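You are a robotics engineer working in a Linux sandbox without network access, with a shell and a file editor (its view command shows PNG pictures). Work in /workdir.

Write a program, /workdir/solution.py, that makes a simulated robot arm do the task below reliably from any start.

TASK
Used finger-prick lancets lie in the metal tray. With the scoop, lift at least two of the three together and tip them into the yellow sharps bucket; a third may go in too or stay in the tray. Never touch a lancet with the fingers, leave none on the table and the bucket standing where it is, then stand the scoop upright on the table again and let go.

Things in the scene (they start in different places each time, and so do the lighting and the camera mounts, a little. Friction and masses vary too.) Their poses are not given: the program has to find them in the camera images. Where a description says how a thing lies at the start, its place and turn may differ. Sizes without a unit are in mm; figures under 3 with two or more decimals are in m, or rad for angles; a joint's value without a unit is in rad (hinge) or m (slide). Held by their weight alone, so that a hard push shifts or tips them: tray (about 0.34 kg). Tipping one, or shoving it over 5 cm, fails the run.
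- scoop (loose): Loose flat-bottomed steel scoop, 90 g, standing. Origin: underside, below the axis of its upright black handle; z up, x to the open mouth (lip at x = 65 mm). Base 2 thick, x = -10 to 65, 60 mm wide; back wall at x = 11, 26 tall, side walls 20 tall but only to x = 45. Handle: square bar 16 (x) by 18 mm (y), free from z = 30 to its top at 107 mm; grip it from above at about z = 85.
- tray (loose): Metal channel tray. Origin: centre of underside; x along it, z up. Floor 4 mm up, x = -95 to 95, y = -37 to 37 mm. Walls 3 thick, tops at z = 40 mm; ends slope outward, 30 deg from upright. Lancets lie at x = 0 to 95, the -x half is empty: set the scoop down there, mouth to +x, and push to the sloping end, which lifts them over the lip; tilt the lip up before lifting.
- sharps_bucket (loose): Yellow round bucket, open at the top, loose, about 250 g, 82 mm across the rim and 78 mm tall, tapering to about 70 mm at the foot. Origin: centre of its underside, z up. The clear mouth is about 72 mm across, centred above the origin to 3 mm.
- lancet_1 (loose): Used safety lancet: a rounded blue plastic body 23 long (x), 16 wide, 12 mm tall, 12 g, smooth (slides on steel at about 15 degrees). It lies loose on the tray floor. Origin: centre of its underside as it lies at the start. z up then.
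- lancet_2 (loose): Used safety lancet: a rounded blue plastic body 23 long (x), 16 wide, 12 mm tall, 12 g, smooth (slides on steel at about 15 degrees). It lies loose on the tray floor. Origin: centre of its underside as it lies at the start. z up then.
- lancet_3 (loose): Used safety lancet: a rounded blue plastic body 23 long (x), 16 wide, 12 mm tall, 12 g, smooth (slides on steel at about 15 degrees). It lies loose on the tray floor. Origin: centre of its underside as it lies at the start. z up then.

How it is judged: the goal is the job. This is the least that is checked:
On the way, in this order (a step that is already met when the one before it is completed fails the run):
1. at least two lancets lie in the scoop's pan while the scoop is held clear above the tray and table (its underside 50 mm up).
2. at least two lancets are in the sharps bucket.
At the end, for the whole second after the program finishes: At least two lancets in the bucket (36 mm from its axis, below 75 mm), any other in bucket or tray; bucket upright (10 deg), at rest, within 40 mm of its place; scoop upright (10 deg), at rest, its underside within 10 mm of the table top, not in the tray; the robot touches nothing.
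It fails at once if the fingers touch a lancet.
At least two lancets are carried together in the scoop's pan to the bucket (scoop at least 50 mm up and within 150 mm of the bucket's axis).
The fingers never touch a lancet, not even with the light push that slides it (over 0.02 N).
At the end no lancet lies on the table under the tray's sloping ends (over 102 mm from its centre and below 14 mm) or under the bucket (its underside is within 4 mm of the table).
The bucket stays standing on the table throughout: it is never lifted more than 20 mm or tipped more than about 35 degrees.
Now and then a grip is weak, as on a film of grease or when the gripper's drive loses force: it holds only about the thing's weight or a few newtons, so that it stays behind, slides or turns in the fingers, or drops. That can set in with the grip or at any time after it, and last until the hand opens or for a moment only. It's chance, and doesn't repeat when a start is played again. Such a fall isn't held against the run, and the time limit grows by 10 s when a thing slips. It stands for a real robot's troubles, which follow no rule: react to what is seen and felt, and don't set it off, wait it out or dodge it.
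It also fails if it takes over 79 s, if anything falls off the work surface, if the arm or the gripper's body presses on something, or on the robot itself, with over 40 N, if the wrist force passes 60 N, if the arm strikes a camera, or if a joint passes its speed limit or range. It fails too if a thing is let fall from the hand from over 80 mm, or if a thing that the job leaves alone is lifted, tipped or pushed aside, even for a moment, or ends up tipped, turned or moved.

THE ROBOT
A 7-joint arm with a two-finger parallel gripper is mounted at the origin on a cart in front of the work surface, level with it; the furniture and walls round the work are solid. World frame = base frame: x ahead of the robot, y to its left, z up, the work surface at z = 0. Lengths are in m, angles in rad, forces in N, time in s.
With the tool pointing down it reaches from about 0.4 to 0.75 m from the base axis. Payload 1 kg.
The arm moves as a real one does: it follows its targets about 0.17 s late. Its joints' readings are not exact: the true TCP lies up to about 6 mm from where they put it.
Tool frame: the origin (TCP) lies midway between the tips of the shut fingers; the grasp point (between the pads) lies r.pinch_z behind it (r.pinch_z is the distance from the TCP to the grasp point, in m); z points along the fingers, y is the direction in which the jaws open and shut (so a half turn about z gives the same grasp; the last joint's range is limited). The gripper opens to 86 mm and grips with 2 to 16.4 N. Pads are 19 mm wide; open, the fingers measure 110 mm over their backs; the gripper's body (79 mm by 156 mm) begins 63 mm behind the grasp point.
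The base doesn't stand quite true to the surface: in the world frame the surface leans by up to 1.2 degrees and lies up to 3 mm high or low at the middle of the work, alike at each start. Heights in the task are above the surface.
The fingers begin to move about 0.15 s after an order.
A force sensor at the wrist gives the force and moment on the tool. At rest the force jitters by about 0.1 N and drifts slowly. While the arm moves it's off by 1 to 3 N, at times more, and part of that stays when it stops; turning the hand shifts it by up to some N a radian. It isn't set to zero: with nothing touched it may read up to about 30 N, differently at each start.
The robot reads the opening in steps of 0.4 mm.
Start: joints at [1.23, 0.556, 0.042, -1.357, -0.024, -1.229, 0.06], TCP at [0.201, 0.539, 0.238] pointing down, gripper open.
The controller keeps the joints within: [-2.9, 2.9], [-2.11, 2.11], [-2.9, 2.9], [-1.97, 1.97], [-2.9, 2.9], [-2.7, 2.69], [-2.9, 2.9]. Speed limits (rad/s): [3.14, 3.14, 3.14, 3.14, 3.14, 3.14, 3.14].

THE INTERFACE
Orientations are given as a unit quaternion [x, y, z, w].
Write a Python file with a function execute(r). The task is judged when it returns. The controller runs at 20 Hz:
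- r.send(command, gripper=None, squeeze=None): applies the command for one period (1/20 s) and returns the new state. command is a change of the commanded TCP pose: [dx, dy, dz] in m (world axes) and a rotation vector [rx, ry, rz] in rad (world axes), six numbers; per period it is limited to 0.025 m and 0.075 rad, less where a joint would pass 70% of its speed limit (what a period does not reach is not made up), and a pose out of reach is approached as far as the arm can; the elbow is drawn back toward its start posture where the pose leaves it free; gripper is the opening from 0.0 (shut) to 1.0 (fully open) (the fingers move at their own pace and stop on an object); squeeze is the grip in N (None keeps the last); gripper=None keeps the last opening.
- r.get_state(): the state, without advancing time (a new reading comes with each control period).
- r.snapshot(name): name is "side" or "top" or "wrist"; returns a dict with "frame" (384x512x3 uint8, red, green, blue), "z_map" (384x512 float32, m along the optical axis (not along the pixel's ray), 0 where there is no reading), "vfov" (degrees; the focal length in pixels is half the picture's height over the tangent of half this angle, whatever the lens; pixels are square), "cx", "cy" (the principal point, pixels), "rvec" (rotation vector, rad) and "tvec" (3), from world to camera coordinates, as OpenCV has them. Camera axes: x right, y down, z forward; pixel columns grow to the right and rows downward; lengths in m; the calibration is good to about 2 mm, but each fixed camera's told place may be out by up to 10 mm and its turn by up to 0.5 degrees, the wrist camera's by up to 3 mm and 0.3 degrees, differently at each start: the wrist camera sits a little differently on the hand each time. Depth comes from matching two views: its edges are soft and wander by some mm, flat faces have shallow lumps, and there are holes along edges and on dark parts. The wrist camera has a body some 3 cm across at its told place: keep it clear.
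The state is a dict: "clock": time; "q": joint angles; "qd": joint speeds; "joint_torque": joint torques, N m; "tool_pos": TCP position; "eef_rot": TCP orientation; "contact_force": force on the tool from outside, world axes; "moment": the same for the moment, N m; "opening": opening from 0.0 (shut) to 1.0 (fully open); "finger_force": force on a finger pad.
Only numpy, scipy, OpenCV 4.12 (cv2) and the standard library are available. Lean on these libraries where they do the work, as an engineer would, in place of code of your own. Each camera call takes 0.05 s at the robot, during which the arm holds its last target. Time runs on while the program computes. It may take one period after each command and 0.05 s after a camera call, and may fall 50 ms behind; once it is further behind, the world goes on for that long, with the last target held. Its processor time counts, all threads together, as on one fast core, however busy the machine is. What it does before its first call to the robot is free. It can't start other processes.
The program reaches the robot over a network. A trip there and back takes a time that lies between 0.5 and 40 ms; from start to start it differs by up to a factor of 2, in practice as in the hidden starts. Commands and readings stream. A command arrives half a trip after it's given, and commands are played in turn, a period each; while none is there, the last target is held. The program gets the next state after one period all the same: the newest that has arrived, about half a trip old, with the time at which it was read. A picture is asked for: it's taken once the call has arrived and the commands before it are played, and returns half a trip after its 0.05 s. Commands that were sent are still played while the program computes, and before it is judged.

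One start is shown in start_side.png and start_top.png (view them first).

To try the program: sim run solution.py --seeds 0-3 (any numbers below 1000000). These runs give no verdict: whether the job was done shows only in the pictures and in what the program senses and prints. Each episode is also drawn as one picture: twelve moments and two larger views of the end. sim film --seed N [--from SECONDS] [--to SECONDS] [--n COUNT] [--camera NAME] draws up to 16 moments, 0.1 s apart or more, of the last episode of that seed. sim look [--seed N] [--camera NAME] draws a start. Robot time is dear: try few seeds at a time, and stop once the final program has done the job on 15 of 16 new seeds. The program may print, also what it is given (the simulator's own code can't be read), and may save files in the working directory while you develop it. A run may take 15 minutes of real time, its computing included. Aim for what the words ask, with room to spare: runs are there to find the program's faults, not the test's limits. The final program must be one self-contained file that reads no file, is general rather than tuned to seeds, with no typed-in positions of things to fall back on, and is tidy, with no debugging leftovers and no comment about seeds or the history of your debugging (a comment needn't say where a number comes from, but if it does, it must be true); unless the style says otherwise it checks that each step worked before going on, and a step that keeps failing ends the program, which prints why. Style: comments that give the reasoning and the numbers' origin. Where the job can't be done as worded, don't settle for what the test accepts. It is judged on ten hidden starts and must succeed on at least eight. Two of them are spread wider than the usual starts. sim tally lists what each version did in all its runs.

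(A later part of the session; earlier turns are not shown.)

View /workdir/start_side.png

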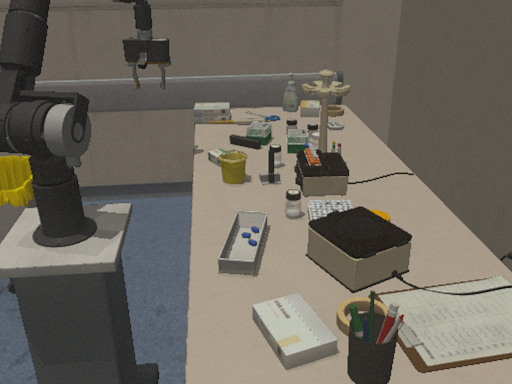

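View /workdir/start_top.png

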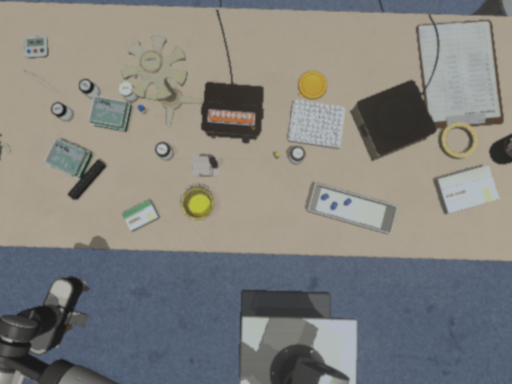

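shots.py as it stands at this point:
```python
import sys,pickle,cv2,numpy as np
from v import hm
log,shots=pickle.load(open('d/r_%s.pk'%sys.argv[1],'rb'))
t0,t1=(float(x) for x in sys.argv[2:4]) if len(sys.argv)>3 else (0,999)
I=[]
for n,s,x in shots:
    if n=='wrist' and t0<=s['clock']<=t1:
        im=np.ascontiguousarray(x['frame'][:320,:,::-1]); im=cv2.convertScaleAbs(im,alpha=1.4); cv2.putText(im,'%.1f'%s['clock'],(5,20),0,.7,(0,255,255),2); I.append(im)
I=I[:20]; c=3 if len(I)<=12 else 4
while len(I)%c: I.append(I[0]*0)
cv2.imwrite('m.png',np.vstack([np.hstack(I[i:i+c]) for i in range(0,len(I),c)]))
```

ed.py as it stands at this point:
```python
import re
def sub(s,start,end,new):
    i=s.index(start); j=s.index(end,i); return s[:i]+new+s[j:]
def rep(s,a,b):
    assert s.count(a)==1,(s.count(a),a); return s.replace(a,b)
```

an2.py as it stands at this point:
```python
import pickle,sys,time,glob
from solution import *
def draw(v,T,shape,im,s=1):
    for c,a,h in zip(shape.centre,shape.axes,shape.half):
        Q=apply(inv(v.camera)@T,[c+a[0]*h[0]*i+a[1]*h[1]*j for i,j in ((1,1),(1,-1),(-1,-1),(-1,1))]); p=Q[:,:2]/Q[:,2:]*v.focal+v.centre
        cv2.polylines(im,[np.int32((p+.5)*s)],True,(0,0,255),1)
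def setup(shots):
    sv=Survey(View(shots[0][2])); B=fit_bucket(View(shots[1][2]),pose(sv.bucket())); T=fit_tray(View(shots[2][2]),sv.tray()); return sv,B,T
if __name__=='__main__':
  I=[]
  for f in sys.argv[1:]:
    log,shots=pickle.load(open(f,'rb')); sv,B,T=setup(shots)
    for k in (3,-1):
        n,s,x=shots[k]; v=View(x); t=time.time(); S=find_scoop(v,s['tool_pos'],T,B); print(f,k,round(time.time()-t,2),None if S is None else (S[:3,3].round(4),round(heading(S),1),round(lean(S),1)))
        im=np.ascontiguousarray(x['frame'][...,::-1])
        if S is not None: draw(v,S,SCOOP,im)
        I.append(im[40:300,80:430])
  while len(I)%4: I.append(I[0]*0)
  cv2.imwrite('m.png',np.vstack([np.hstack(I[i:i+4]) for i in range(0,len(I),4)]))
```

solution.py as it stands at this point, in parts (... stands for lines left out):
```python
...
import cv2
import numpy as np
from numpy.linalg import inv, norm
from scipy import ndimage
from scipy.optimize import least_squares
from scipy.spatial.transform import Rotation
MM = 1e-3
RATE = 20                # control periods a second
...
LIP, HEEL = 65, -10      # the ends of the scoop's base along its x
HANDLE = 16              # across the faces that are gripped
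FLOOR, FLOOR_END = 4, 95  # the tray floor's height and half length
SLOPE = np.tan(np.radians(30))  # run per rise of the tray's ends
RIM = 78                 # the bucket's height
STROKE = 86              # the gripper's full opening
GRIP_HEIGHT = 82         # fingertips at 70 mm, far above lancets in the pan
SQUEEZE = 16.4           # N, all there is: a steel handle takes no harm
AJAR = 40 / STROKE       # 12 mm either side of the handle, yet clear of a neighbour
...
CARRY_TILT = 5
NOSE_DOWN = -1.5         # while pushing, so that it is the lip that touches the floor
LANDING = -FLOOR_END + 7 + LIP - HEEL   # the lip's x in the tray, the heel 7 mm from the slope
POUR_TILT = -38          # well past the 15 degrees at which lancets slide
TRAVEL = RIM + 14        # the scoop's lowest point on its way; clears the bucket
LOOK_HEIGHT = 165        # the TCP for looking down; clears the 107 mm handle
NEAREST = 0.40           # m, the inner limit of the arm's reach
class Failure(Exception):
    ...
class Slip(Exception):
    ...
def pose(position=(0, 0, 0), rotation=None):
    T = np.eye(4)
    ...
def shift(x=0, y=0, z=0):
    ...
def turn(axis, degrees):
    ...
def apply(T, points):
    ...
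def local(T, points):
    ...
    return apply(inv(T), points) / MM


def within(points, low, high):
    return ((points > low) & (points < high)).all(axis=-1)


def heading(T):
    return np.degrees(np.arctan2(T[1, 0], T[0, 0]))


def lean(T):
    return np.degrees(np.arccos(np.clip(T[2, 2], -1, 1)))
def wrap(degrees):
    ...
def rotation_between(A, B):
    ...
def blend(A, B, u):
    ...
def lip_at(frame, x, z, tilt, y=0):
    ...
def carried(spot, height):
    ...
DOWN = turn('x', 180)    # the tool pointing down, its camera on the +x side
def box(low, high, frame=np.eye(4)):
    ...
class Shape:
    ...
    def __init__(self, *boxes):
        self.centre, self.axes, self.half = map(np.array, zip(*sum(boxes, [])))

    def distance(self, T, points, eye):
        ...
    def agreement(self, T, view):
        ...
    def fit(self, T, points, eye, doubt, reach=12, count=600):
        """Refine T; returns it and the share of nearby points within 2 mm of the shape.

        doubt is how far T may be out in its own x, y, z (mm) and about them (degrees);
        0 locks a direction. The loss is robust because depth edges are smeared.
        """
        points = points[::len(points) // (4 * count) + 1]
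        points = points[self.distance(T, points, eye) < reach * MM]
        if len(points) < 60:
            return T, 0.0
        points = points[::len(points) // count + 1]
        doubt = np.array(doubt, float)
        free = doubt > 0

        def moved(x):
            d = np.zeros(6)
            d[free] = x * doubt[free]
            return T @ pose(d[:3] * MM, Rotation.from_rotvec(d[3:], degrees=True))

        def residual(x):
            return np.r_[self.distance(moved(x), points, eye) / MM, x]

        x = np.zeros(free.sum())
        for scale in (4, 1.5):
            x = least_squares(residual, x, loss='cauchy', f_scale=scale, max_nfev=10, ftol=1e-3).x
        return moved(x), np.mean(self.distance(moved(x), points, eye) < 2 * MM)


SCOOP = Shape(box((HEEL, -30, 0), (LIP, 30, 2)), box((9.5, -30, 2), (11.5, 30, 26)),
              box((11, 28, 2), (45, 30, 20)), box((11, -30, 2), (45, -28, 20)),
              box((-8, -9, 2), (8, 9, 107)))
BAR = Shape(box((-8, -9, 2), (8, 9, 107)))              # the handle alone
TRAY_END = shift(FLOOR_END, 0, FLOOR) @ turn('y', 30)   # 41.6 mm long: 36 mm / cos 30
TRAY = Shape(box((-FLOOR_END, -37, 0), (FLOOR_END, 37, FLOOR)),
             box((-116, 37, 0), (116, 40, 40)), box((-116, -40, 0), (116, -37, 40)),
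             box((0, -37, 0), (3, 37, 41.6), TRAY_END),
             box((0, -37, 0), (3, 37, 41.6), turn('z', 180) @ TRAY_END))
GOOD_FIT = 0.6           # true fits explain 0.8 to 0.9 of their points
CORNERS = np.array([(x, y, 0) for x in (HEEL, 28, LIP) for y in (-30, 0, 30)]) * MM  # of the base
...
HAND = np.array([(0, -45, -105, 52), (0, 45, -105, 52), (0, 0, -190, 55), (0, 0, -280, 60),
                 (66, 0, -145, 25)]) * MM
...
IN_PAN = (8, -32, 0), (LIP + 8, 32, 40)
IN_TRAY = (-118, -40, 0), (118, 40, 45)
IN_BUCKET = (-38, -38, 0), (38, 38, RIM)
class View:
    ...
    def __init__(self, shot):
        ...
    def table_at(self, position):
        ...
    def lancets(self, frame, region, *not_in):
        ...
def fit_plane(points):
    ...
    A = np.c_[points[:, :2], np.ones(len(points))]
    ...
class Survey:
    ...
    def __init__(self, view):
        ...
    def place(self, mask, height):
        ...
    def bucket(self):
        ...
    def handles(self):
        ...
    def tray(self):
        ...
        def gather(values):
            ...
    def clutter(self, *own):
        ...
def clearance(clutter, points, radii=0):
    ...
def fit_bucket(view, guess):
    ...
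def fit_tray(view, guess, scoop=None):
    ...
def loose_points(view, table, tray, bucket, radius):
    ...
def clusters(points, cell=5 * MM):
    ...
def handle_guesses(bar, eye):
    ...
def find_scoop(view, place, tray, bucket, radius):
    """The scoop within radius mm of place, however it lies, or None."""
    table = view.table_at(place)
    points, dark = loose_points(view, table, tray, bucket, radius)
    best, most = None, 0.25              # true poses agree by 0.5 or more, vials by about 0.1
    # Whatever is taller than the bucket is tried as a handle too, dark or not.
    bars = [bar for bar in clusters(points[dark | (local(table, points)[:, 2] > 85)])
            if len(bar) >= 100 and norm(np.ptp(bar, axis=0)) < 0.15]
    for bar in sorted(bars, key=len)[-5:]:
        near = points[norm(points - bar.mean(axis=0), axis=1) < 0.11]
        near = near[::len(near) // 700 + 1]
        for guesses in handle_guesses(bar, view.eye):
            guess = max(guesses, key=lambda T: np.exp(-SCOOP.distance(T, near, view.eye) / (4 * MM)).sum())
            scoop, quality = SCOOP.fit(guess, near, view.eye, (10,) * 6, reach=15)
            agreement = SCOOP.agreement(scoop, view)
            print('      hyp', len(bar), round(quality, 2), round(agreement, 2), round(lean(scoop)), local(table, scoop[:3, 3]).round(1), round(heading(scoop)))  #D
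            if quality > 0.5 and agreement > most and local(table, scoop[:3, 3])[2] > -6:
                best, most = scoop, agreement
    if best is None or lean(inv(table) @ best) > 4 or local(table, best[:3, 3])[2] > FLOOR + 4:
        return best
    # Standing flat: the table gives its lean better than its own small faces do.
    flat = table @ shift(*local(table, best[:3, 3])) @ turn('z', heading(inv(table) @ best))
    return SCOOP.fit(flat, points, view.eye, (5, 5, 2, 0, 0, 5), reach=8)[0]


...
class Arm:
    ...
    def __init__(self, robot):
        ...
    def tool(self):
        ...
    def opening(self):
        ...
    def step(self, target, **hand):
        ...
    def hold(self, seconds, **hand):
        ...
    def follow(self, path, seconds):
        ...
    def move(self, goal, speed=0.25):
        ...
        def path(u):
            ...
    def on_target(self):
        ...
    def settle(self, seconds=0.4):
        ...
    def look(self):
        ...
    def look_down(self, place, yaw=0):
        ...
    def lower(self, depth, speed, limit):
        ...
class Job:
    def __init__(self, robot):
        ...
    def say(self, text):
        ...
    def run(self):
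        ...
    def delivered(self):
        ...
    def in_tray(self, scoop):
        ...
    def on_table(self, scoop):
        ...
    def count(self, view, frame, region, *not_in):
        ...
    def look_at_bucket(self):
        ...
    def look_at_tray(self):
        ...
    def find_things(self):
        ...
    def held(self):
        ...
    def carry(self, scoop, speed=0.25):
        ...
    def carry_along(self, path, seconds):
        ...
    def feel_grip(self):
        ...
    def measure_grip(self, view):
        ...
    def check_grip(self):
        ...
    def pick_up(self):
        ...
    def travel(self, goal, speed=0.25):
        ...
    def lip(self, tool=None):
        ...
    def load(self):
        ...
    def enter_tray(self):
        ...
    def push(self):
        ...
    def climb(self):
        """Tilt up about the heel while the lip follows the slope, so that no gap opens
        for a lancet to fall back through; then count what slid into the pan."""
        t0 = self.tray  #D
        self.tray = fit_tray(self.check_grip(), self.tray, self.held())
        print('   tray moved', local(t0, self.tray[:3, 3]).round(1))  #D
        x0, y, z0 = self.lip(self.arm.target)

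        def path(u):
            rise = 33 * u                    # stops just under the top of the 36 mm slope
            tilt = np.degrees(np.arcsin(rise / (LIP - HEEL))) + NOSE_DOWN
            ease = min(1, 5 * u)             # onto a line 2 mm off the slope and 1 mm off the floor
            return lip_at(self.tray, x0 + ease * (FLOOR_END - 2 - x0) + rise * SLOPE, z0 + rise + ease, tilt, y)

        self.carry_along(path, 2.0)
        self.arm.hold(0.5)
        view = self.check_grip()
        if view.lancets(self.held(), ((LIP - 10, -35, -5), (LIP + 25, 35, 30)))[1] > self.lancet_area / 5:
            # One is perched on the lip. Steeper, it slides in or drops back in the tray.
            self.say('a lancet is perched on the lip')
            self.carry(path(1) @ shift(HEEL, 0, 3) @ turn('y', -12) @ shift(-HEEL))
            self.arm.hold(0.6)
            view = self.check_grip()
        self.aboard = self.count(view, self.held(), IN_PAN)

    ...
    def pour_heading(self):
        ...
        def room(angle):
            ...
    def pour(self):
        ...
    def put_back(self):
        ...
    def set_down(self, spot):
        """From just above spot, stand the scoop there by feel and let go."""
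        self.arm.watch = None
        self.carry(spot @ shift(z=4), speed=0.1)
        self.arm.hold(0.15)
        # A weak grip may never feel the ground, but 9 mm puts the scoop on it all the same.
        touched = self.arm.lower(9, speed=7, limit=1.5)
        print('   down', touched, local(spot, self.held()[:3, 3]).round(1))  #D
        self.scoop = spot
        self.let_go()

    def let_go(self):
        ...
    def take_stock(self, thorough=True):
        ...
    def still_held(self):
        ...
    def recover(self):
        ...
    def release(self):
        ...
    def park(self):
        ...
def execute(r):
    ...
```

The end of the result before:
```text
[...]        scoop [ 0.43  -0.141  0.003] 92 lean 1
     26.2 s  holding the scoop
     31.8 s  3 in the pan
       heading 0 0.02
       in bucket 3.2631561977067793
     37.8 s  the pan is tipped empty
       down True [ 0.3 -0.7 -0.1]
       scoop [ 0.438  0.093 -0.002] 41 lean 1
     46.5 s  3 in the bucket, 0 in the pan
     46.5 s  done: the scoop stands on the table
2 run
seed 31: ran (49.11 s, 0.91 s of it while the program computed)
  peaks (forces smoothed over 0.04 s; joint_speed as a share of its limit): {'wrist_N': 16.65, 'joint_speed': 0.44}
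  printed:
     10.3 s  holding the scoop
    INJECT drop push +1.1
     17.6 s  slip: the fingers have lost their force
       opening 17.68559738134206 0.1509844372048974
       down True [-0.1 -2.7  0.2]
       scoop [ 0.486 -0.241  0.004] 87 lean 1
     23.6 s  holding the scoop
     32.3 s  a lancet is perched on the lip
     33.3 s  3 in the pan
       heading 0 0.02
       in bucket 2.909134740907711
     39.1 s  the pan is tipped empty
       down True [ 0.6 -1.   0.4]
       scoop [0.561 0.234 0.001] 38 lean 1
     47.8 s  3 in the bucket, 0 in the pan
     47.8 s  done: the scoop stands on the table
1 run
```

```bash
cd /workdir; awk '/^seed 28: ran/,/Stopped/' all.txt | tail -32; T=$(awk '/^seed 28: ran/{f=1} f&&/TAG/{print $2;exit}' all.txt); python3 shots.py $T 18 40; cp m.png m2.png; awk '/^seed 27: ran/,/done/' all.txt | grep 'count\|area\|end'; T=$(awk '/^seed 31: ran/{f=1} f&&/TAG/{print $2;exit}' all.txt); python3 shots.py $T 17 40
```

View /workdir/m2.png

View /workdir/m.png

```text
          hyp 472 0.5 -0.38 21 [ 44.5 -14.7   5.6] 88
          hyp 472 0.53 -0.8 166 [ -5.3  -9.7 163.8] -135
          hyp 3247 0.46 0.03 2 [ 76.   -1.8 -11.6] -175
          hyp 3247 0.78 0.34 90 [83.9 42.6 85.7] -3
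          hyp 3247 0.56 0.2 85 [ 73.1 -59.3  80.9] -3
       taken [ 0.0013  0.0017 -0.0009]
       grip 8.8 0.98 [ 0.  -0.4  0.4] [-0.1  0.   0. ]
      8.8 s  holding the scoop
       grip 11.8 0.98 [0.1 0.1 0.1] [ 0.1  0.  -0. ]
       hover -1.4 -0.8
       touch 1.2 [-13.4   0.1   2.6]
           end [93.8 -0.   1.6] [98.1  1.7  1.6] [-2.3  0.   9.2]
       grip 19.7 0.98 [ 0.6 -0.1  0.3] [-0.1  0.   0. ]
       tray moved [ 0.8  0.7 -0.1]
       grip 22.3 0.99 [-0.2 -0.2  0.3] [-0.2 -0.   0. ]
       count 2.39
     22.3 s  2 in the pan
    INJECT weak pour +2.3
       heading 0 0.02
     24.7 s  slip: the fingers have lost their force
       opening 16.241875146130464 2.0012331381440163
       down True [-1.  -1.2 -0.3]
          hyp 198 0.0 0.02 0 [ 45.9 -32.7 -56.2] 165
          hyp 198 0.0 -0.68 91 [  67.6 -128.2   44.6] -167
          hyp 198 0.0 -0.8 89 [27.6 62.  42.5] 17
          hyp 466 0.59 0.13 4 [  11.9 -158.   -35.5] -55
          hyp 466 0.39 -0.38 74 [  90.4 -157.7   34.4] 100
          hyp 466 0.54 -0.7 90 [ -82.3 -159.7   63. ] 87
          hyp 480 0.0 0.47 0 [ 3.3 -0.3 -1.2] 105
          hyp 480 0.0 0.32 6 [8.7 0.7 0.5] 120
          hyp 480 0.0 -0.76 174 [ -1.2  -1.7 125.7] 138
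    Stopped: the scoop is lost from sight
    area 194.13424999920767 [ 10. -26.   9.] [89. 19. 18.]
           end [93.4  0.   2.1] [96.2  1.3  4.2] [-2.   0.2  8.4]
       count 2.28
       count 2.94
       count 0.0
       count 0.0
       count 0.0
       count 2.34
       count 0.0
       count 0.0
       count 0.0
       count 0.0
```

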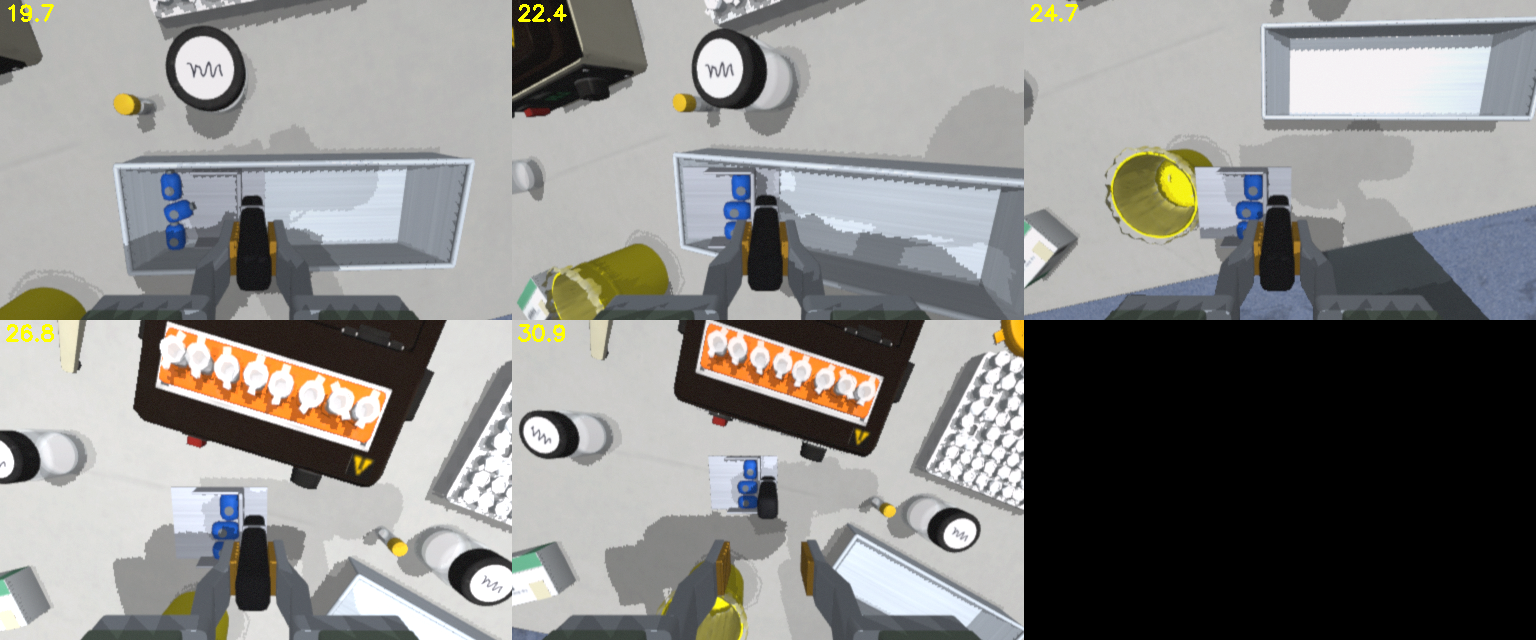

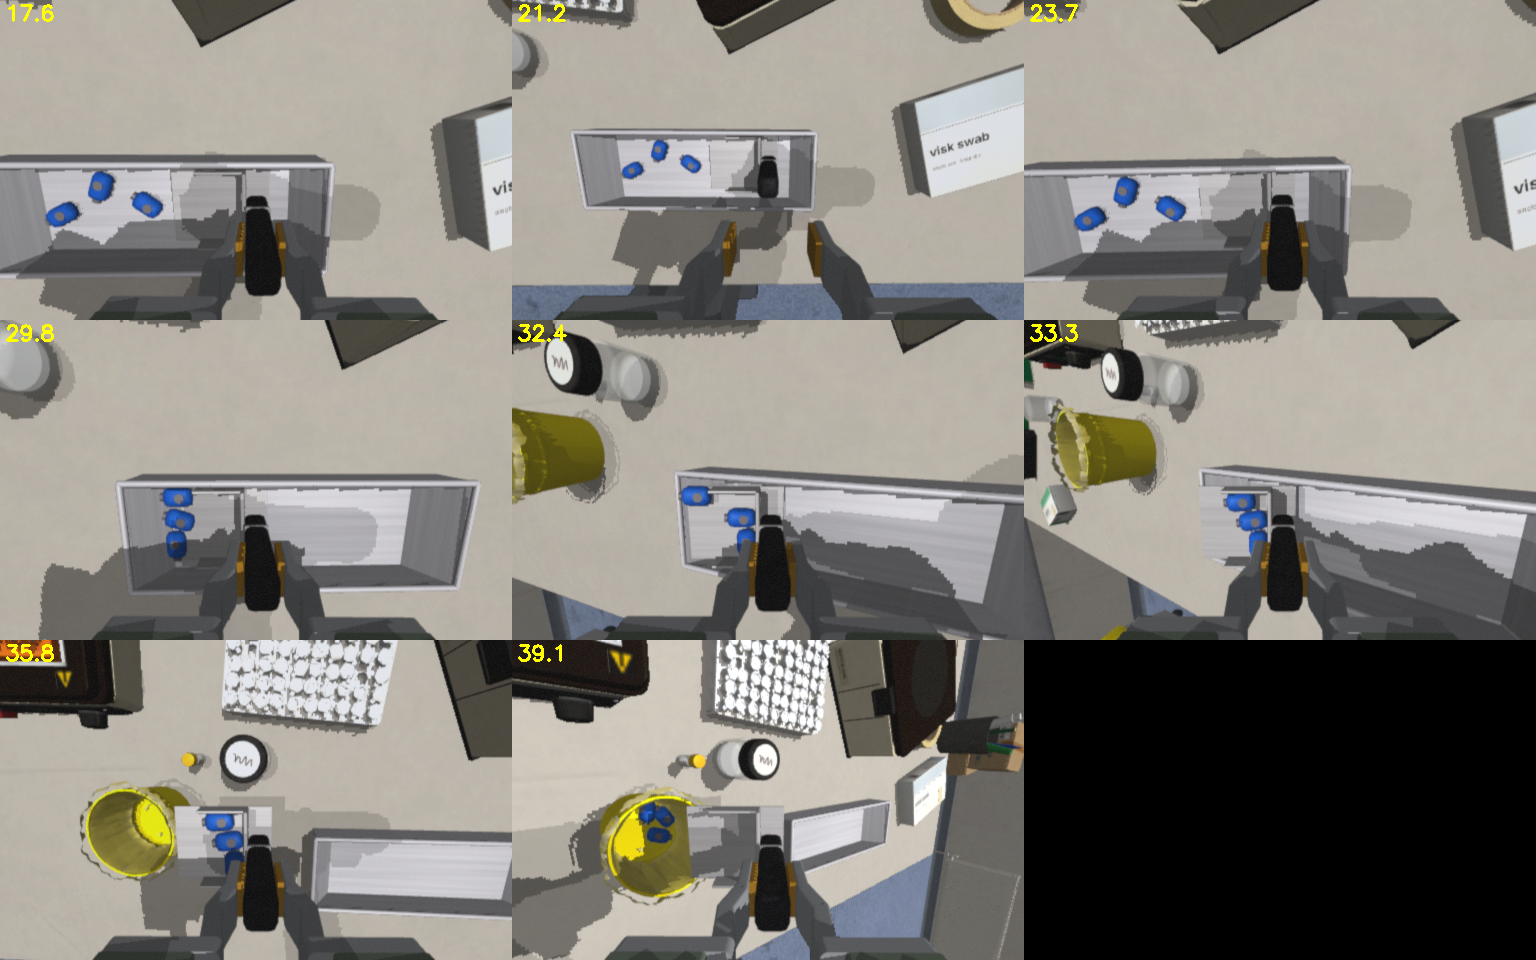

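```bash
cd /workdir; cat > e7.py <<'E'
from ed import *
s=open('solution.py').read()
s=rep(s,"        points = points[::len(points) // (4 * count) + 1]\n        points = points[self.distance","        points = thin(points[within(local(T, points), self.low - reach, self.high + reach)], 4 * count)\n        points = points[self.distance")
s=rep(s,"points = points[::len(points) // count + 1]","points = thin(points, count)")
s=rep(s,"map(np.array, zip(*sum(boxes, [])))\n","map(np.array, zip(*sum(boxes, [])))\n        self.low, self.high = self.centre.min(axis=0) / MM, self.centre.max(axis=0) / MM\n")
s=rep(s,"def heading(T)","def thin(points, count):\n    return points[::len(points) // count + 1]\n\n\ndef heading(T)")
s=sub(s,"        near = points[norm(points - bar","            agreement =",'''        for guesses in handle_guesses(bar, view.eye):
            # The pan's walls, somewhere round the foot of the handle, say which way it faces.
            around = local(guesses[0], points)
            walls = thin(points[within(around, (-60, -60, -4), (60, 60, 30))], 500)
            guess = max(guesses, key=lambda T: np.exp(-SCOOP.distance(T, walls, view.eye) / (3 * MM)).sum())
            scoop, quality = SCOOP.fit(guess, points, view.eye, (10,) * 6, reach=12)
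''')
s=sub(s,"        if view.lancets(self.held(), ((LIP - 10","            self.arm.hold(0.6)\n            view = self.check_grip()\n        self.aboard",'''        perched, area = view.lancets(self.held(), ((50, -38, -5), (LIP + 25, 38, 30)))
        if area > self.lancet_area / 4:
            # It hangs on the lip or on a side wall's front edge. Steeper, and rolled toward
            # the middle, it slides in or else drops back in the tray, not on the way.
            self.say('a lancet is perched near the lip')
            roll = np.clip(perched[:, 1].mean() / 2, -10, 10)
            self.carry(shift(z=7) @ path(1) @ shift(HEEL) @ turn('y', -12) @ turn('x', roll) @ shift(-HEEL))
''')
open('solution.py','w').write(s)
E
python3 e7.py; cat > an6.py <<'E'
from an2 import *
import io,contextlib
for f in sorted(glob.glob('d/r_*')):
    log,shots=pickle.load(open(f,'rb')); sv,B,T=setup(shots); out=[]
    for k,(n,s,x) in enumerate(shots):
        if k<3 or s['opening']<0.4: continue
        v=View(x); b=io.StringIO(); t=time.time()
        with contextlib.redirect_stdout(b): S=find_scoop(v,s['tool_pos'],T,B,90 if k==3 else 170)
        out.append('%d:-'%k if S is None else '%d:%.2f/l%d/h%d/%.2fs'%(k,SCOOP.agreement(S,v),lean(S),heading(S),time.time()-t))
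    print(f[4:12],*out)
E
OMP_NUM_THREADS=1 python3 an6.py
```

```text
0696cbf1 3:0.71/l1/h64/0.08s 12:0.73/l1/h64/0.08s
0696cc05 3:0.70/l1/h94/0.09s 12:0.68/l1/h95/0.10s
0696cc59 3:0.68/l1/h36/0.08s
069791b9 3:0.68/l1/h56/0.10s 12:0.68/l1/h57/0.09s
0f1ee9cf 3:0.68/l1/h77/0.09s 12:0.69/l1/h77/0.07s
0f1eeaf1 3:0.72/l1/h36/0.07s 12:0.69/l1/h36/0.07s
0f1eee23 3:0.68/l1/h110/0.12s 9:0.54/l1/h81/0.18s
0f1f68d6 3:0.68/l1/h49/0.14s 12:0.70/l1/h49/0.09s
1030ea5b 3:0.73/l1/h76/0.09s 6:0.70/l1/h75/0.16s 15:0.71/l1/h75/0.16s
1072118b 3:0.64/l1/h127/0.07s 12:0.72/l1/h127/0.16s
17b1735b 3:0.70/l1/h59/0.09s 12:0.71/l1/h59/0.16s
17b17362 3:0.70/l1/h96/0.09s 8:0.70/l1/h77/0.09s 17:0.68/l1/h96/0.10s
17b1c398 3:0.70/l1/h53/0.08s 12:0.69/l1/h53/0.14s
17b348a8 3:0.72/l1/h44/0.08s 11:0.81/l91/h-168/0.13s
18dafb88 3:0.63/l1/h121/0.09s 12:0.71/l1/h122/0.18s
1a2b8f13 3:0.77/l0/h75/0.07s 11:0.52/l0/h74/0.08s 20:0.70/l0/h74/0.09s
28f397b2 3:0.68/l1/h100/0.08s 12:0.70/l1/h99/0.08s 13:-
28f397bc 3:0.71/l1/h88/0.07s 12:0.70/l1/h88/0.17s 13:-
28f42110 3:0.70/l1/h95/0.08s 12:0.72/l1/h95/0.09s 13:-
28f4e02f 3:0.70/l1/h98/0.08s 12:0.71/l1/h98/0.14s 13:-
2cb432b4 3:0.60/l1/h122/0.07s 10:0.56/l91/h-141/0.14s
2cb4556e 3:0.71/l1/h57/0.08s 10:0.67/l91/h-166/0.07s
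2cb57e90 3:0.66/l1/h114/0.08s 10:0.71/l91/h-142/0.13s
2e806c42 3:0.70/l1/h66/0.08s 7:0.45/l1/h117/0.17s 8:- 9:0.47/l1/h118/0.24s 18:0.70/l1/h66/0.21s 19:0.47/l1/h65/0.09s
2e82361a 3:0.71/l1/h45/0.08s 6:0.70/l1/h46/0.16s 10:0.61/l1/h25/0.19s 11:0.56/l1/h22/0.08s 12:- 15:0.70/l1/h25/0.23s 24:0.68/l1/h46/0.16s 25:0.50/l1/h46/0.08s
2e82e39b 3:0.66/l1/h99/0.08s 7:0.61/l121/h163/0.15s
353cdb26 3:0.69/l1/h102/0.20s 11:0.50/l1/h102/0.24s
353d0a09 3:0.72/l1/h38/0.08s 12:0.53/l1/h38/0.16s 13:- 19:0.68/l1/h38/0.16s 20:- 21:-
353e1ca1 3:0.72/l1/h51/0.08s 12:0.53/l1/h51/0.14s 13:- 16:0.52/l1/h51/0.14s 22:0.72/l1/h50/0.13s 23:-
383d3773 3:0.72/l1/h41/0.07s 16:0.71/l1/h40/0.07s 17:0.74/l1/h42/0.09s
383d38f8 3:0.72/l1/h71/0.08s 10:0.53/l1/h82/0.17s 17:0.68/l1/h70/0.16s 18:-
3b14277e 3:0.71/l1/h38/0.08s 8:0.69/l1/h87/0.25s 16:0.67/l1/h37/0.16s 17:0.65/l1/h38/0.16s
fbcfeda1 3:0.69/l1/h101/0.15s 12:0.71/l1/h102/0.24s
```

```bash
cd /workdir; cp solution.py solution_dbg.py; sed -i '/#D$/d; s/touched = self.arm.lower(9/self.arm.lower(9/' solution.py; sed -n '/^# -* moving/,$p' solution.py; awk 'length>110' solution.py; wc -l solution.py
```

```text
# ---------------------------------------------------------------- moving

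class Arm:
    """Smooth moves on top of the robot's per-period steps, with a watch on the grip."""

    def __init__(self, robot):
        self.robot = robot
        self.state = robot.get_state()
        self.target = self.tool()
        self.watch = None        # called after every period while something is held

    def tool(self):
        return pose(self.state['tool_pos'], Rotation.from_quat(self.state['eef_rot']))

    def opening(self):
        return self.state['opening'] * STROKE

    def step(self, target, **hand):
        command = np.r_[target[:3, 3] - self.target[:3, 3], rotation_between(self.target, target)]
        self.state = self.robot.send(command, **hand)
        self.target = target
        if self.watch:
            self.watch()

    def hold(self, seconds, **hand):
        """Stay put; returns the mean wrist force."""
        forces = []
        for _ in range(round(seconds * RATE)):
            self.step(self.target, **hand)
            forces.append(self.state['contact_force'])
        return np.mean(forces, axis=0)

    def follow(self, path, seconds):
        """Run along path(0..1), easing in and out."""
        for u in np.linspace(0, 1, max(2, int(np.ceil(seconds * RATE))) + 1)[1:]:
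            self.step(path(u * u * (3 - 2 * u)))

    def move(self, goal, speed=0.25):
        """Go straight to goal, but round the edge of the arm's inner reach."""
        start = self.target
        nearest = min(NEAREST, norm(start[:2, 3]), norm(goal[:2, 3]))

        def path(u):
            T = blend(start, goal, u)
            T[:2, 3] *= max(1, nearest / norm(T[:2, 3]))
            return T

        # Easing peaks at 1.5 times the mean speed, which stays under the controller's
        # limits; the last term keeps the acceleration to 1 m/s^2.
        distance, angle = norm(goal[:3, 3] - start[:3, 3]), norm(rotation_between(start, goal))
        self.follow(path, max(distance / speed, angle / 0.7, np.sqrt(6 * distance)))

    def on_target(self):
        """Joint friction leaves the arm up to about 3 mm short of its target."""
        tool = self.tool()
        return (norm(tool[:3, 3] - self.target[:3, 3]) < 4 * MM
                and norm(rotation_between(tool, self.target)) < np.radians(1.5))

    def settle(self, seconds=0.4):
        """Let the arm catch up. If it does not, the controller has cut a command short:
        the target is then taken afresh from where the arm is, and False is returned."""
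        self.hold(seconds)
        for _ in range(10):
            if self.on_target():
                return True
            self.step(self.target)
        self.target = self.tool()
        return False

    def look(self):
        return View(self.robot.snapshot('wrist'))

    def look_down(self, place, yaw=0):
        """Picture place from above; the camera sees past the fingers on their outer side."""
        over = pose(place) @ turn('z', yaw) @ shift(-15, 0, LOOK_HEIGHT) @ DOWN
        over[:2, 3] *= max(1, NEAREST / norm(over[:2, 3]))
        self.move(over)
        self.settle()
        return self.look()

    def lower(self, depth, speed, limit):
        """Sink by depth mm at speed mm/s; stops and returns True if the wrist meets limit N."""
        rest = self.hold(0.15)
        steps = max(1, round(depth / speed * RATE))
        for i in range(steps + 4):           # four more periods for the arm's lag
            self.step(shift(z=-depth / steps * (i < steps)) @ self.target)
            if self.state['contact_force'][2] - rest[2] > limit:
                return True
        return False


# ---------------------------------------------------------------- the job

class Job:
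    def __init__(self, robot):
        self.survey = Survey(View(robot.snapshot('top')))
        self.arm = Arm(robot)
        self.pinch = robot.pinch_z / MM
        self.tray = self.bucket = self.clutter = None
        self.home = None         # where the scoop stood at first: known to be a free spot
        self.scoop = None        # where it was last seen or left
        self.grip = None         # its pose in the tool frame while it is held
        self.grip_as_taken = None
        self.lancet_area = None  # what one lancet shows from above, mm^2
        self.aboard = 0          # lancets in the pan
        self.binned = 0          # lancets in the bucket
        self.tipping = False     # while set, those two counts are in doubt

    def say(self, text):
        print(f"{self.arm.state['clock']:5.1f} s  {text}")

    def run(self):
        self.find_things()
        for _ in range(5):
            try:
                self.pick_up()
                if not self.delivered():
                    if self.in_tray(self.scoop) or self.aboard + self.binned < 2:
                        self.load()
                    self.pour()
                self.put_back()
            except Slip as slip:
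                self.say(f'slip: {slip}')
                self.recover()
            if self.delivered() and self.on_table(self.scoop):
                self.say('done: the scoop stands on the table')
                return
        raise Failure('the scoop keeps slipping')

    def delivered(self):
        return self.binned >= 2 and not self.aboard

    def in_tray(self, scoop):
        """Whether the scoop is down between the tray's walls, facing the lancets' end."""
        return (within(local(self.tray, scoop[:3, 3]), (-100, -15, -5), (60, 15, 40))
                and abs(heading(inv(self.tray) @ scoop)) < 20)

    def on_table(self, scoop):
        return (lean(scoop) < 6 and local(self.bucket, scoop[:3, 3])[2] < 8
                and not within(local(self.tray, scoop[:3, 3])[:2], (-120, -40), (120, 40)))

    def count(self, view, frame, region, *not_in):
        """Lancets seen in a region. One can partly hide another, so it rounds up a little."""
        return min(3, int(view.lancets(frame, region, *not_in)[1] / self.lancet_area + 0.55))

    # ------------------------------------------------------------ finding

    def look_at_bucket(self):
        view = self.arm.look_down(self.bucket[:3, 3])
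        self.bucket = fit_bucket(view, self.bucket)
        return view

    def look_at_tray(self):
        # With the picture's long side along the tray.
        view = self.arm.look_down(self.tray[:3, 3], heading(self.tray) % 180 - 90)
        self.tray = fit_tray(view, self.tray)
        return view

    def find_things(self):
        self.bucket, self.tray = pose(self.survey.bucket()), self.survey.tray()
        self.look_at_bucket()
        points, area = self.look_at_tray().lancets(self.tray, IN_TRAY)
        if area < 200:                       # the three show about 450 mm^2
            raise Failure('no lancets to be seen in the tray')
        self.lancet_area = area / 3
        if points[:, 0].mean() < 0:          # the lancets mark the +x half
            self.tray = self.tray @ turn('z', 180)

        # The handle is only a few pixels from the top camera. Should no likely post turn out
        # to be the scoop, search the middle of the arm's reach with the wrist camera.
        sweep = [apply(turn('z', azimuth), (0.5, 0, 0)) for azimuth in (40, 15, -10, -35)]
        for place, radius in [(p, 90) for p in self.survey.handles()[:2]] + [(p, 200) for p in sweep]:
            scoop = find_scoop(self.arm.look_down(place), place, self.tray, self.bucket, radius)
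            if scoop is not None and self.on_table(scoop):
                self.home = self.scoop = scoop
                self.clutter = self.survey.clutter(self.home, self.bucket)
                return
        raise Failure('no scoop in sight')

    # ------------------------------------------------------------ holding the scoop

    def held(self):
        return self.arm.tool() @ self.grip

    def carry(self, scoop, speed=0.25):
        self.arm.move(scoop @ inv(self.grip), speed)

    def carry_along(self, path, seconds):
        self.arm.follow(lambda u: path(u) @ inv(self.grip), seconds)

    def feel_grip(self):
        if self.arm.opening() < HANDLE - 4:
            raise Slip('the fingers have shut on nothing')
        if self.arm.state['finger_force'] < SQUEEZE / 3:
            raise Slip('the fingers have lost their force')

    def measure_grip(self, view):
        """Bring the scoop's pose in the hand up to date; False if it is not there.

        The pads fix its pitch and heading, but it can slide between them and swing
        sideways. The handle's side and top show all of that, and nothing else can be in
        the slot between the fingers to spoil the fit, as the ground would under the pan.
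        """
        tool = self.arm.tool()
        scoop = tool @ self.grip
        points = local(scoop, view.plain)
        slot = view.plain[within(points, (-4, -30, 28), (4, 30, 135))]
        if len(slot) < 150:
            return False
        scoop = scoop @ shift(z=np.percentile(local(scoop, slot)[:, 2], 95) - 107.5)
        scoop, quality = BAR.fit(scoop, slot, view.eye, (0, 10, 5, 15, 0, 0), reach=30, count=300)
        # Along the jaws the camera's own offset shows: centre on the bar below the pads.
        points = local(scoop, view.plain)
        bar = points[within(points, (-14, -12, 32), (14, -6, 60))]
        if quality < GOOD_FIT or len(bar) < 30:
            return False
        self.grip = inv(tool) @ scoop @ shift(np.percentile(bar[:, 0], [5, 95]).mean())
        return True

    def check_grip(self):
        """Look whether the scoop sits as it was taken; returns the view."""
        view = self.arm.look()
        if not self.measure_grip(view):
            raise Slip('the handle is not between the fingers')
        moved = inv(self.grip_as_taken) @ self.grip
        if abs(moved[2, 3]) > 4 * MM or lean(moved) > 4:
            raise Slip('the scoop has moved in the fingers')
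        return view

    def pick_up(self):
        arm = self.arm
        # Of the two ways round, the one that keeps the last joint nearer its middle,
        # both here and in the tray.
        side = min((-90, 90), key=lambda s: max(abs(wrap(heading(T) + s)) for T in (self.scoop, self.tray)))
        hand = shift(z=GRIP_HEIGHT - self.pinch) @ turn('z', side) @ DOWN
        arm.step(arm.target, gripper=AJAR)
        for _ in range(3):
            arm.move(self.scoop @ shift(z=50) @ hand)
            if arm.settle(0.1):
                break
        else:
            raise Failure('the scoop is out of reach')
        arm.move(self.scoop @ hand, speed=0.1)
        arm.hold(0.15)
        arm.hold(0.7, gripper=0.0, squeeze=SQUEEZE)
        self.grip = inv(hand)
        if abs(arm.opening() - HANDLE) > 3 or not self.measure_grip(arm.look()):
            raise Slip('the fingers did not close on the handle')
        self.grip_as_taken = self.grip
        arm.watch = self.feel_grip
        if not self.in_tray(self.scoop):     # there, lifting would shed lancets from the lip
            # See that it comes along before there is any height to fall from.
            arm.move(shift(z=12) @ arm.target)
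            arm.hold(0.2)
            self.check_grip()
        self.say('holding the scoop')

    def travel(self, goal, speed=0.25):
        """Rise clear of whatever is on the way, lip a little up, and carry the scoop to goal.

        goal is a spot at ground level; the scoop ends up over it.
        """
        here = self.arm.target @ self.grip
        heel = local(self.bucket, apply(here, (HEEL * MM, 0, 0)))
        below = self.bucket @ shift(*heel[:2]) @ turn('z', heading(inv(self.bucket) @ here)) @ shift(-HEEL)
        for height in range(TRAVEL, TRAVEL + 50, 10):
            start, end = carried(below, height), carried(goal, height)
            swept = np.vstack([apply(blend(start, end, u), CORNERS) for u in np.linspace(0, 1, 12)])
            if clearance(self.clutter, swept) > 15 * MM:     # the top camera's error
                break
        if heel[2] < 40 and lean(here) > 10:
            # Levelling swings the lip forward, so first get it well above the tray's end.
            self.carry(shift(z=25) @ here)
        self.carry(start)
        self.carry(end, speed)

    # ------------------------------------------------------------ scooping

    def lip(self, tool=None):
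        """The middle of the lip in the tray's frame, mm."""
        tool = self.arm.tool() if tool is None else tool
        return local(self.tray, apply(tool @ self.grip, (LIP * MM, 0, 0)))

    def load(self):
        for attempt in range(3):
            if attempt == 0 and self.in_tray(self.scoop):
                self.carry(lip_at(self.tray, min(self.lip()[0], FLOOR_END - 3), FLOOR + 2, NOSE_DOWN))
                self.arm.hold(0.2)
            else:
                self.enter_tray()
            self.push()
            self.climb()
            self.say(f'{self.aboard} in the pan')
            if self.aboard + self.binned >= 2:
                return
        raise Failure('two lancets would not go into the scoop')

    def enter_tray(self):
        """Lower the scoop to just above the floor of the tray's empty half."""
        arm = self.arm
        self.travel(lip_at(self.tray, LANDING, 0, 0))
        # There are 7 mm to spare on each side: line up by sight before going between the walls.
        for _ in range(3):
            self.carry(lip_at(self.tray, LANDING, 52, NOSE_DOWN))
            arm.settle()
            self.tray = fit_tray(self.check_grip(), self.tray, self.held())
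            self.carry(lip_at(self.tray, LANDING, 47, NOSE_DOWN))
            arm.settle(0.2)
            x, y, _ = self.lip()
            if abs(x - LANDING) > 4 or abs(y) > 3.5:
                arm.target = arm.tool()
            elif arm.lower(47 - FLOOR - 5, speed=35, limit=4):
                self.say('the scoop met something on its way into the tray')
            else:
                return
        raise Failure('the scoop will not go into the tray')

    def push(self):
        """Set the lip on the floor and slide it to the foot of the slope.

        Friction in the joints makes a finely held force impossible, so the height is
        only nudged to keep the load between 3 and 9 N. That load keeps the lip under the
        lancets and helps the tray to stay put.
        """
        arm = self.arm
        rest = arm.hold(0.1)
        if not arm.lower(11, speed=7, limit=1.5):
            raise Slip('the scoop gives way instead of bearing on the floor')
        x, y, z = self.lip(arm.target)
        floor = z
        for i in range(10 * RATE):
            lip = self.lip()
            load = arm.state['contact_force'][2] - rest[2]
            if lip[0] > FLOOR_END - 2 or x > FLOOR_END + 3:
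                break
            # 35 mm/s, easing off toward the slope so that the arm's lag causes no shove.
            x += np.clip((FLOOR_END - x) / 6, 0.25, min(1.75, 0.25 * (i + 1)))
            y = np.clip(y - 0.08 * lip[1], -4, 4)
            z = np.clip(z + 0.04 * (load - np.clip(load, 3, 9)), floor - 3, floor + 4)
            arm.step(lip_at(self.tray, x, z, NOSE_DOWN, y) @ inv(self.grip))
        arm.hold(0.2)

    def climb(self):
        """Tilt up about the heel while the lip follows the slope, so that no gap opens
        for a lancet to fall back through; then count what slid into the pan."""
        self.tray = fit_tray(self.check_grip(), self.tray, self.held())
        x0, y, z0 = self.lip(self.arm.target)

        def path(u):
            rise = 33 * u                    # stops just under the top of the 36 mm slope
            tilt = np.degrees(np.arcsin(rise / (LIP - HEEL))) + NOSE_DOWN
            ease = min(1, 5 * u)             # onto a line 2 mm off the slope and 1 mm off the floor
            return lip_at(self.tray, x0 + ease * (FLOOR_END - 2 - x0) + rise * SLOPE, z0 + rise + ease, tilt, y)

        self.carry_along(path, 2.0)
        self.arm.hold(0.5)
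        view = self.check_grip()
        perched, area = view.lancets(self.held(), ((50, -38, -5), (LIP + 25, 38, 30)))
        if area > self.lancet_area / 4:
            # It hangs on the lip or on a side wall's front edge. Steeper, and rolled toward
            # the middle, it slides in or else drops back in the tray, not on the way.
            self.say('a lancet is perched near the lip')
            roll = np.clip(perched[:, 1].mean() / 2, -10, 10)
            self.carry(shift(z=7) @ path(1) @ shift(HEEL) @ turn('y', -12) @ turn('x', roll) @ shift(-HEEL))
            self.arm.hold(0.6)
            view = self.check_grip()
        self.aboard = self.count(view, self.held(), IN_PAN)

    # ------------------------------------------------------------ pouring

    def pour_heading(self):
        """The tray's heading, or the nearest to it that leaves the hand and scoop room."""
        def room(angle):
            frame = self.bucket @ turn('z', angle)
            poses = lip_at(frame, -50, TRAVEL, 0), lip_at(frame, -14, RIM + 5, POUR_TILT - 15)
            gaps = [clearance(self.clutter, apply(S, CORNERS)) for S in poses]
            gaps += [clearance(self.clutter, apply(S @ inv(self.grip), HAND[:, :3]), HAND[:, 3]) for S in poses]
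            # Inside 0.37 m the arm gets there only by swinging its elbow far out.
            gaps += [norm((poses[0] @ inv(self.grip))[:2, 3]) - 0.37]
            return min(*gaps, 20 * MM)

        return max((heading(self.tray) + d for d in (0, 15, -15, 30, -30, 45, -45)), key=room)

    def pour(self):
        arm = self.arm
        facing = turn('z', self.pour_heading())
        self.travel(lip_at(self.bucket @ facing, -50, 0, 0), speed=0.2)
        arm.settle(0.3)
        view = self.check_grip()
        # The earlier view from straight above is the better one, unless the bucket has moved.
        bucket = fit_bucket(view, self.bucket)
        if norm(bucket[:2, 3] - self.bucket[:2, 3]) > 6 * MM:
            self.bucket = bucket
        frame = self.bucket @ facing
        # The lip 14 mm short of the axis has its corners inside the mouth, and leaves the
        # lancets 50 mm to fly. It gets there before the pan slopes toward it.
        self.tipping = True
        self.carry(lip_at(frame, -14, RIM + 10, 0), speed=0.1)
        self.carry_along(lambda u: lip_at(frame, -14, RIM + 10 - 4 * u, POUR_TILT * u), 2.2)
        arm.hold(0.5)
        view = self.check_grip()
        if self.count(view, self.held(), IN_PAN):
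            self.carry(lip_at(frame, -14, RIM + 6, POUR_TILT - 15))
            arm.hold(0.6)
            view = self.check_grip()
            if self.count(view, self.held(), IN_PAN):
                raise Failure('a lancet sticks in the scoop')
        self.binned, self.aboard, self.tipping = self.binned + self.aboard, 0, False
        self.say('the pan is tipped empty')

    # ------------------------------------------------------------ putting down

    def put_back(self):
        self.travel(self.home)
        self.carry(self.home @ shift(z=12), speed=0.15)
        self.arm.hold(0.2)
        self.check_grip()
        self.set_down(self.home)
        self.take_stock()

    def set_down(self, spot):
        """From just above spot, stand the scoop there by feel and let go."""
        self.arm.watch = None
        self.carry(spot @ shift(z=4), speed=0.1)
        self.arm.hold(0.15)
        # A weak grip may never feel the ground, but 9 mm puts the scoop on it all the same.
        self.arm.lower(9, speed=7, limit=1.5)
        self.scoop = spot
        self.let_go()

    def let_go(self):
        arm = self.arm
        arm.hold(0.5, gripper=AJAR)
        self.grip = None
        arm.move(shift(z=max(0, LOOK_HEIGHT - arm.target[2, 3] / MM)) @ arm.target)

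    def take_stock(self, thorough=True):
        """With the hand empty, find the scoop and account for the lancets."""
        arm, place = self.arm, self.scoop[:3, 3]
        views = [arm.look_down(place, heading(arm.target))]
        self.scoop = find_scoop(views[0], place, self.tray, self.bucket, radius=170)
        if self.scoop is None:
            raise Failure('the scoop is lost from sight')
        if lean(self.scoop) > 40:
            raise Failure('the scoop has fallen over')
        pan = self.scoop, IN_PAN
        self.aboard = self.count(views[0], *pan)
        if not thorough:
            return
        views.append(self.look_at_bucket())
        self.binned = self.count(views[1], self.bucket, IN_BUCKET)
        if self.binned < 3 - self.aboard:
            # The bucket's wall can hide part of a lancet: what is nowhere else is in there.
            views.append(self.look_at_tray())
            left = self.count(views[2], self.tray, IN_TRAY, pan)
            table = pose(np.r_[place[:2], self.bucket[2, 3]]), ((-200, -200, 2), (200, 200, 22))
            elsewhere = pan, (self.tray, IN_TRAY), (self.bucket, IN_BUCKET)
            missing = 3 - self.aboard - left - self.binned
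            if missing > 0 and any(self.count(view, *table, *elsewhere) for view in views):
                raise Failure('a lancet has fallen on the table, where the scoop cannot get it')
            if missing > 0 and self.binned:
                self.binned += missing
            if self.binned + self.aboard + left < 2:
                raise Failure('the lancets are lost from sight')
        self.tipping = False
        self.say(f'{self.binned} in the bucket, {self.aboard} in the pan')

    # ------------------------------------------------------------ after a slip

    def still_held(self):
        """Measure the grip if that can be done; failing that, go by the fingers, which
        shut at once on nothing. A scoop still in them must not be let go in the air."""
        if self.arm.opening() > HANDLE - 4 and self.measure_grip(self.arm.look()):
            return True
        self.arm.hold(0.4)
        return self.arm.opening() > 4

    def recover(self):
        """Get the scoop standing free again, ready for a fresh grip."""
        parked = self.release()
        self.take_stock(thorough=self.tipping or self.binned or not parked)

    def release(self):
        """Free the hand; returns False if the scoop had already left it."""
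        lifted, self.arm.watch = self.arm.watch is not None, None
        if lifted and self.still_held() and self.park():
            return True
        self.scoop = self.held()
        self.let_go()
        return False

    def park(self):
        """Stand the loosely held scoop on the nearest spot known to be free; returns False
        if it falls on the way."""
        here = self.held()
        beneath = [spot for spot in (self.home, self.scoop)
                   if self.on_table(spot) and norm(here[:2, 3] - spot[:2, 3]) < 0.01]
        if beneath:
            spot = beneath[0]
        elif within(self.lip(), (LANDING - 10, -8, -10), (120, 8, 56)) and abs(heading(inv(self.tray) @ here)) < 10:
            # Already at the tray: straight down, drawing back from the slope.
            spot = lip_at(self.tray, np.clip(self.lip()[0], LANDING, FLOOR_END - 3), FLOOR, 0)
        else:
            spots = [self.home]
            if not self.tipping and not self.binned:
                spots.append(lip_at(self.tray, LANDING, FLOOR, 0))
            spot = min(spots, key=lambda T: norm(T[:2, 3] - here[:2, 3]))
            self.travel(spot)
            self.carry(carried(spot, 46))
            self.arm.hold(0.3)
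            if not self.still_held():        # it may have slid further, or out
                return False
            self.carry(spot @ shift(z=42))
        self.set_down(spot)
        return True


def execute(r):
    job = None
    try:
        job = Job(r)
        job.run()
    except Failure as failure:
        print(f'Stopped: {failure}')
        if job is not None and job.grip is not None:
            job.release()
            return lip_at(self.tray, x0 + ease * (FLOOR_END - 2 - x0) + rise * SLOPE, z0 + rise + ease, tilt, y)
            gaps += [clearance(self.clutter, apply(S @ inv(self.grip), HAND[:, :3]), HAND[:, 3]) for S in poses]
        elif within(self.lip(), (LANDING - 10, -8, -10), (120, 8, 56)) and abs(heading(inv(self.tray) @ here)) < 10:
989 solution.py
```

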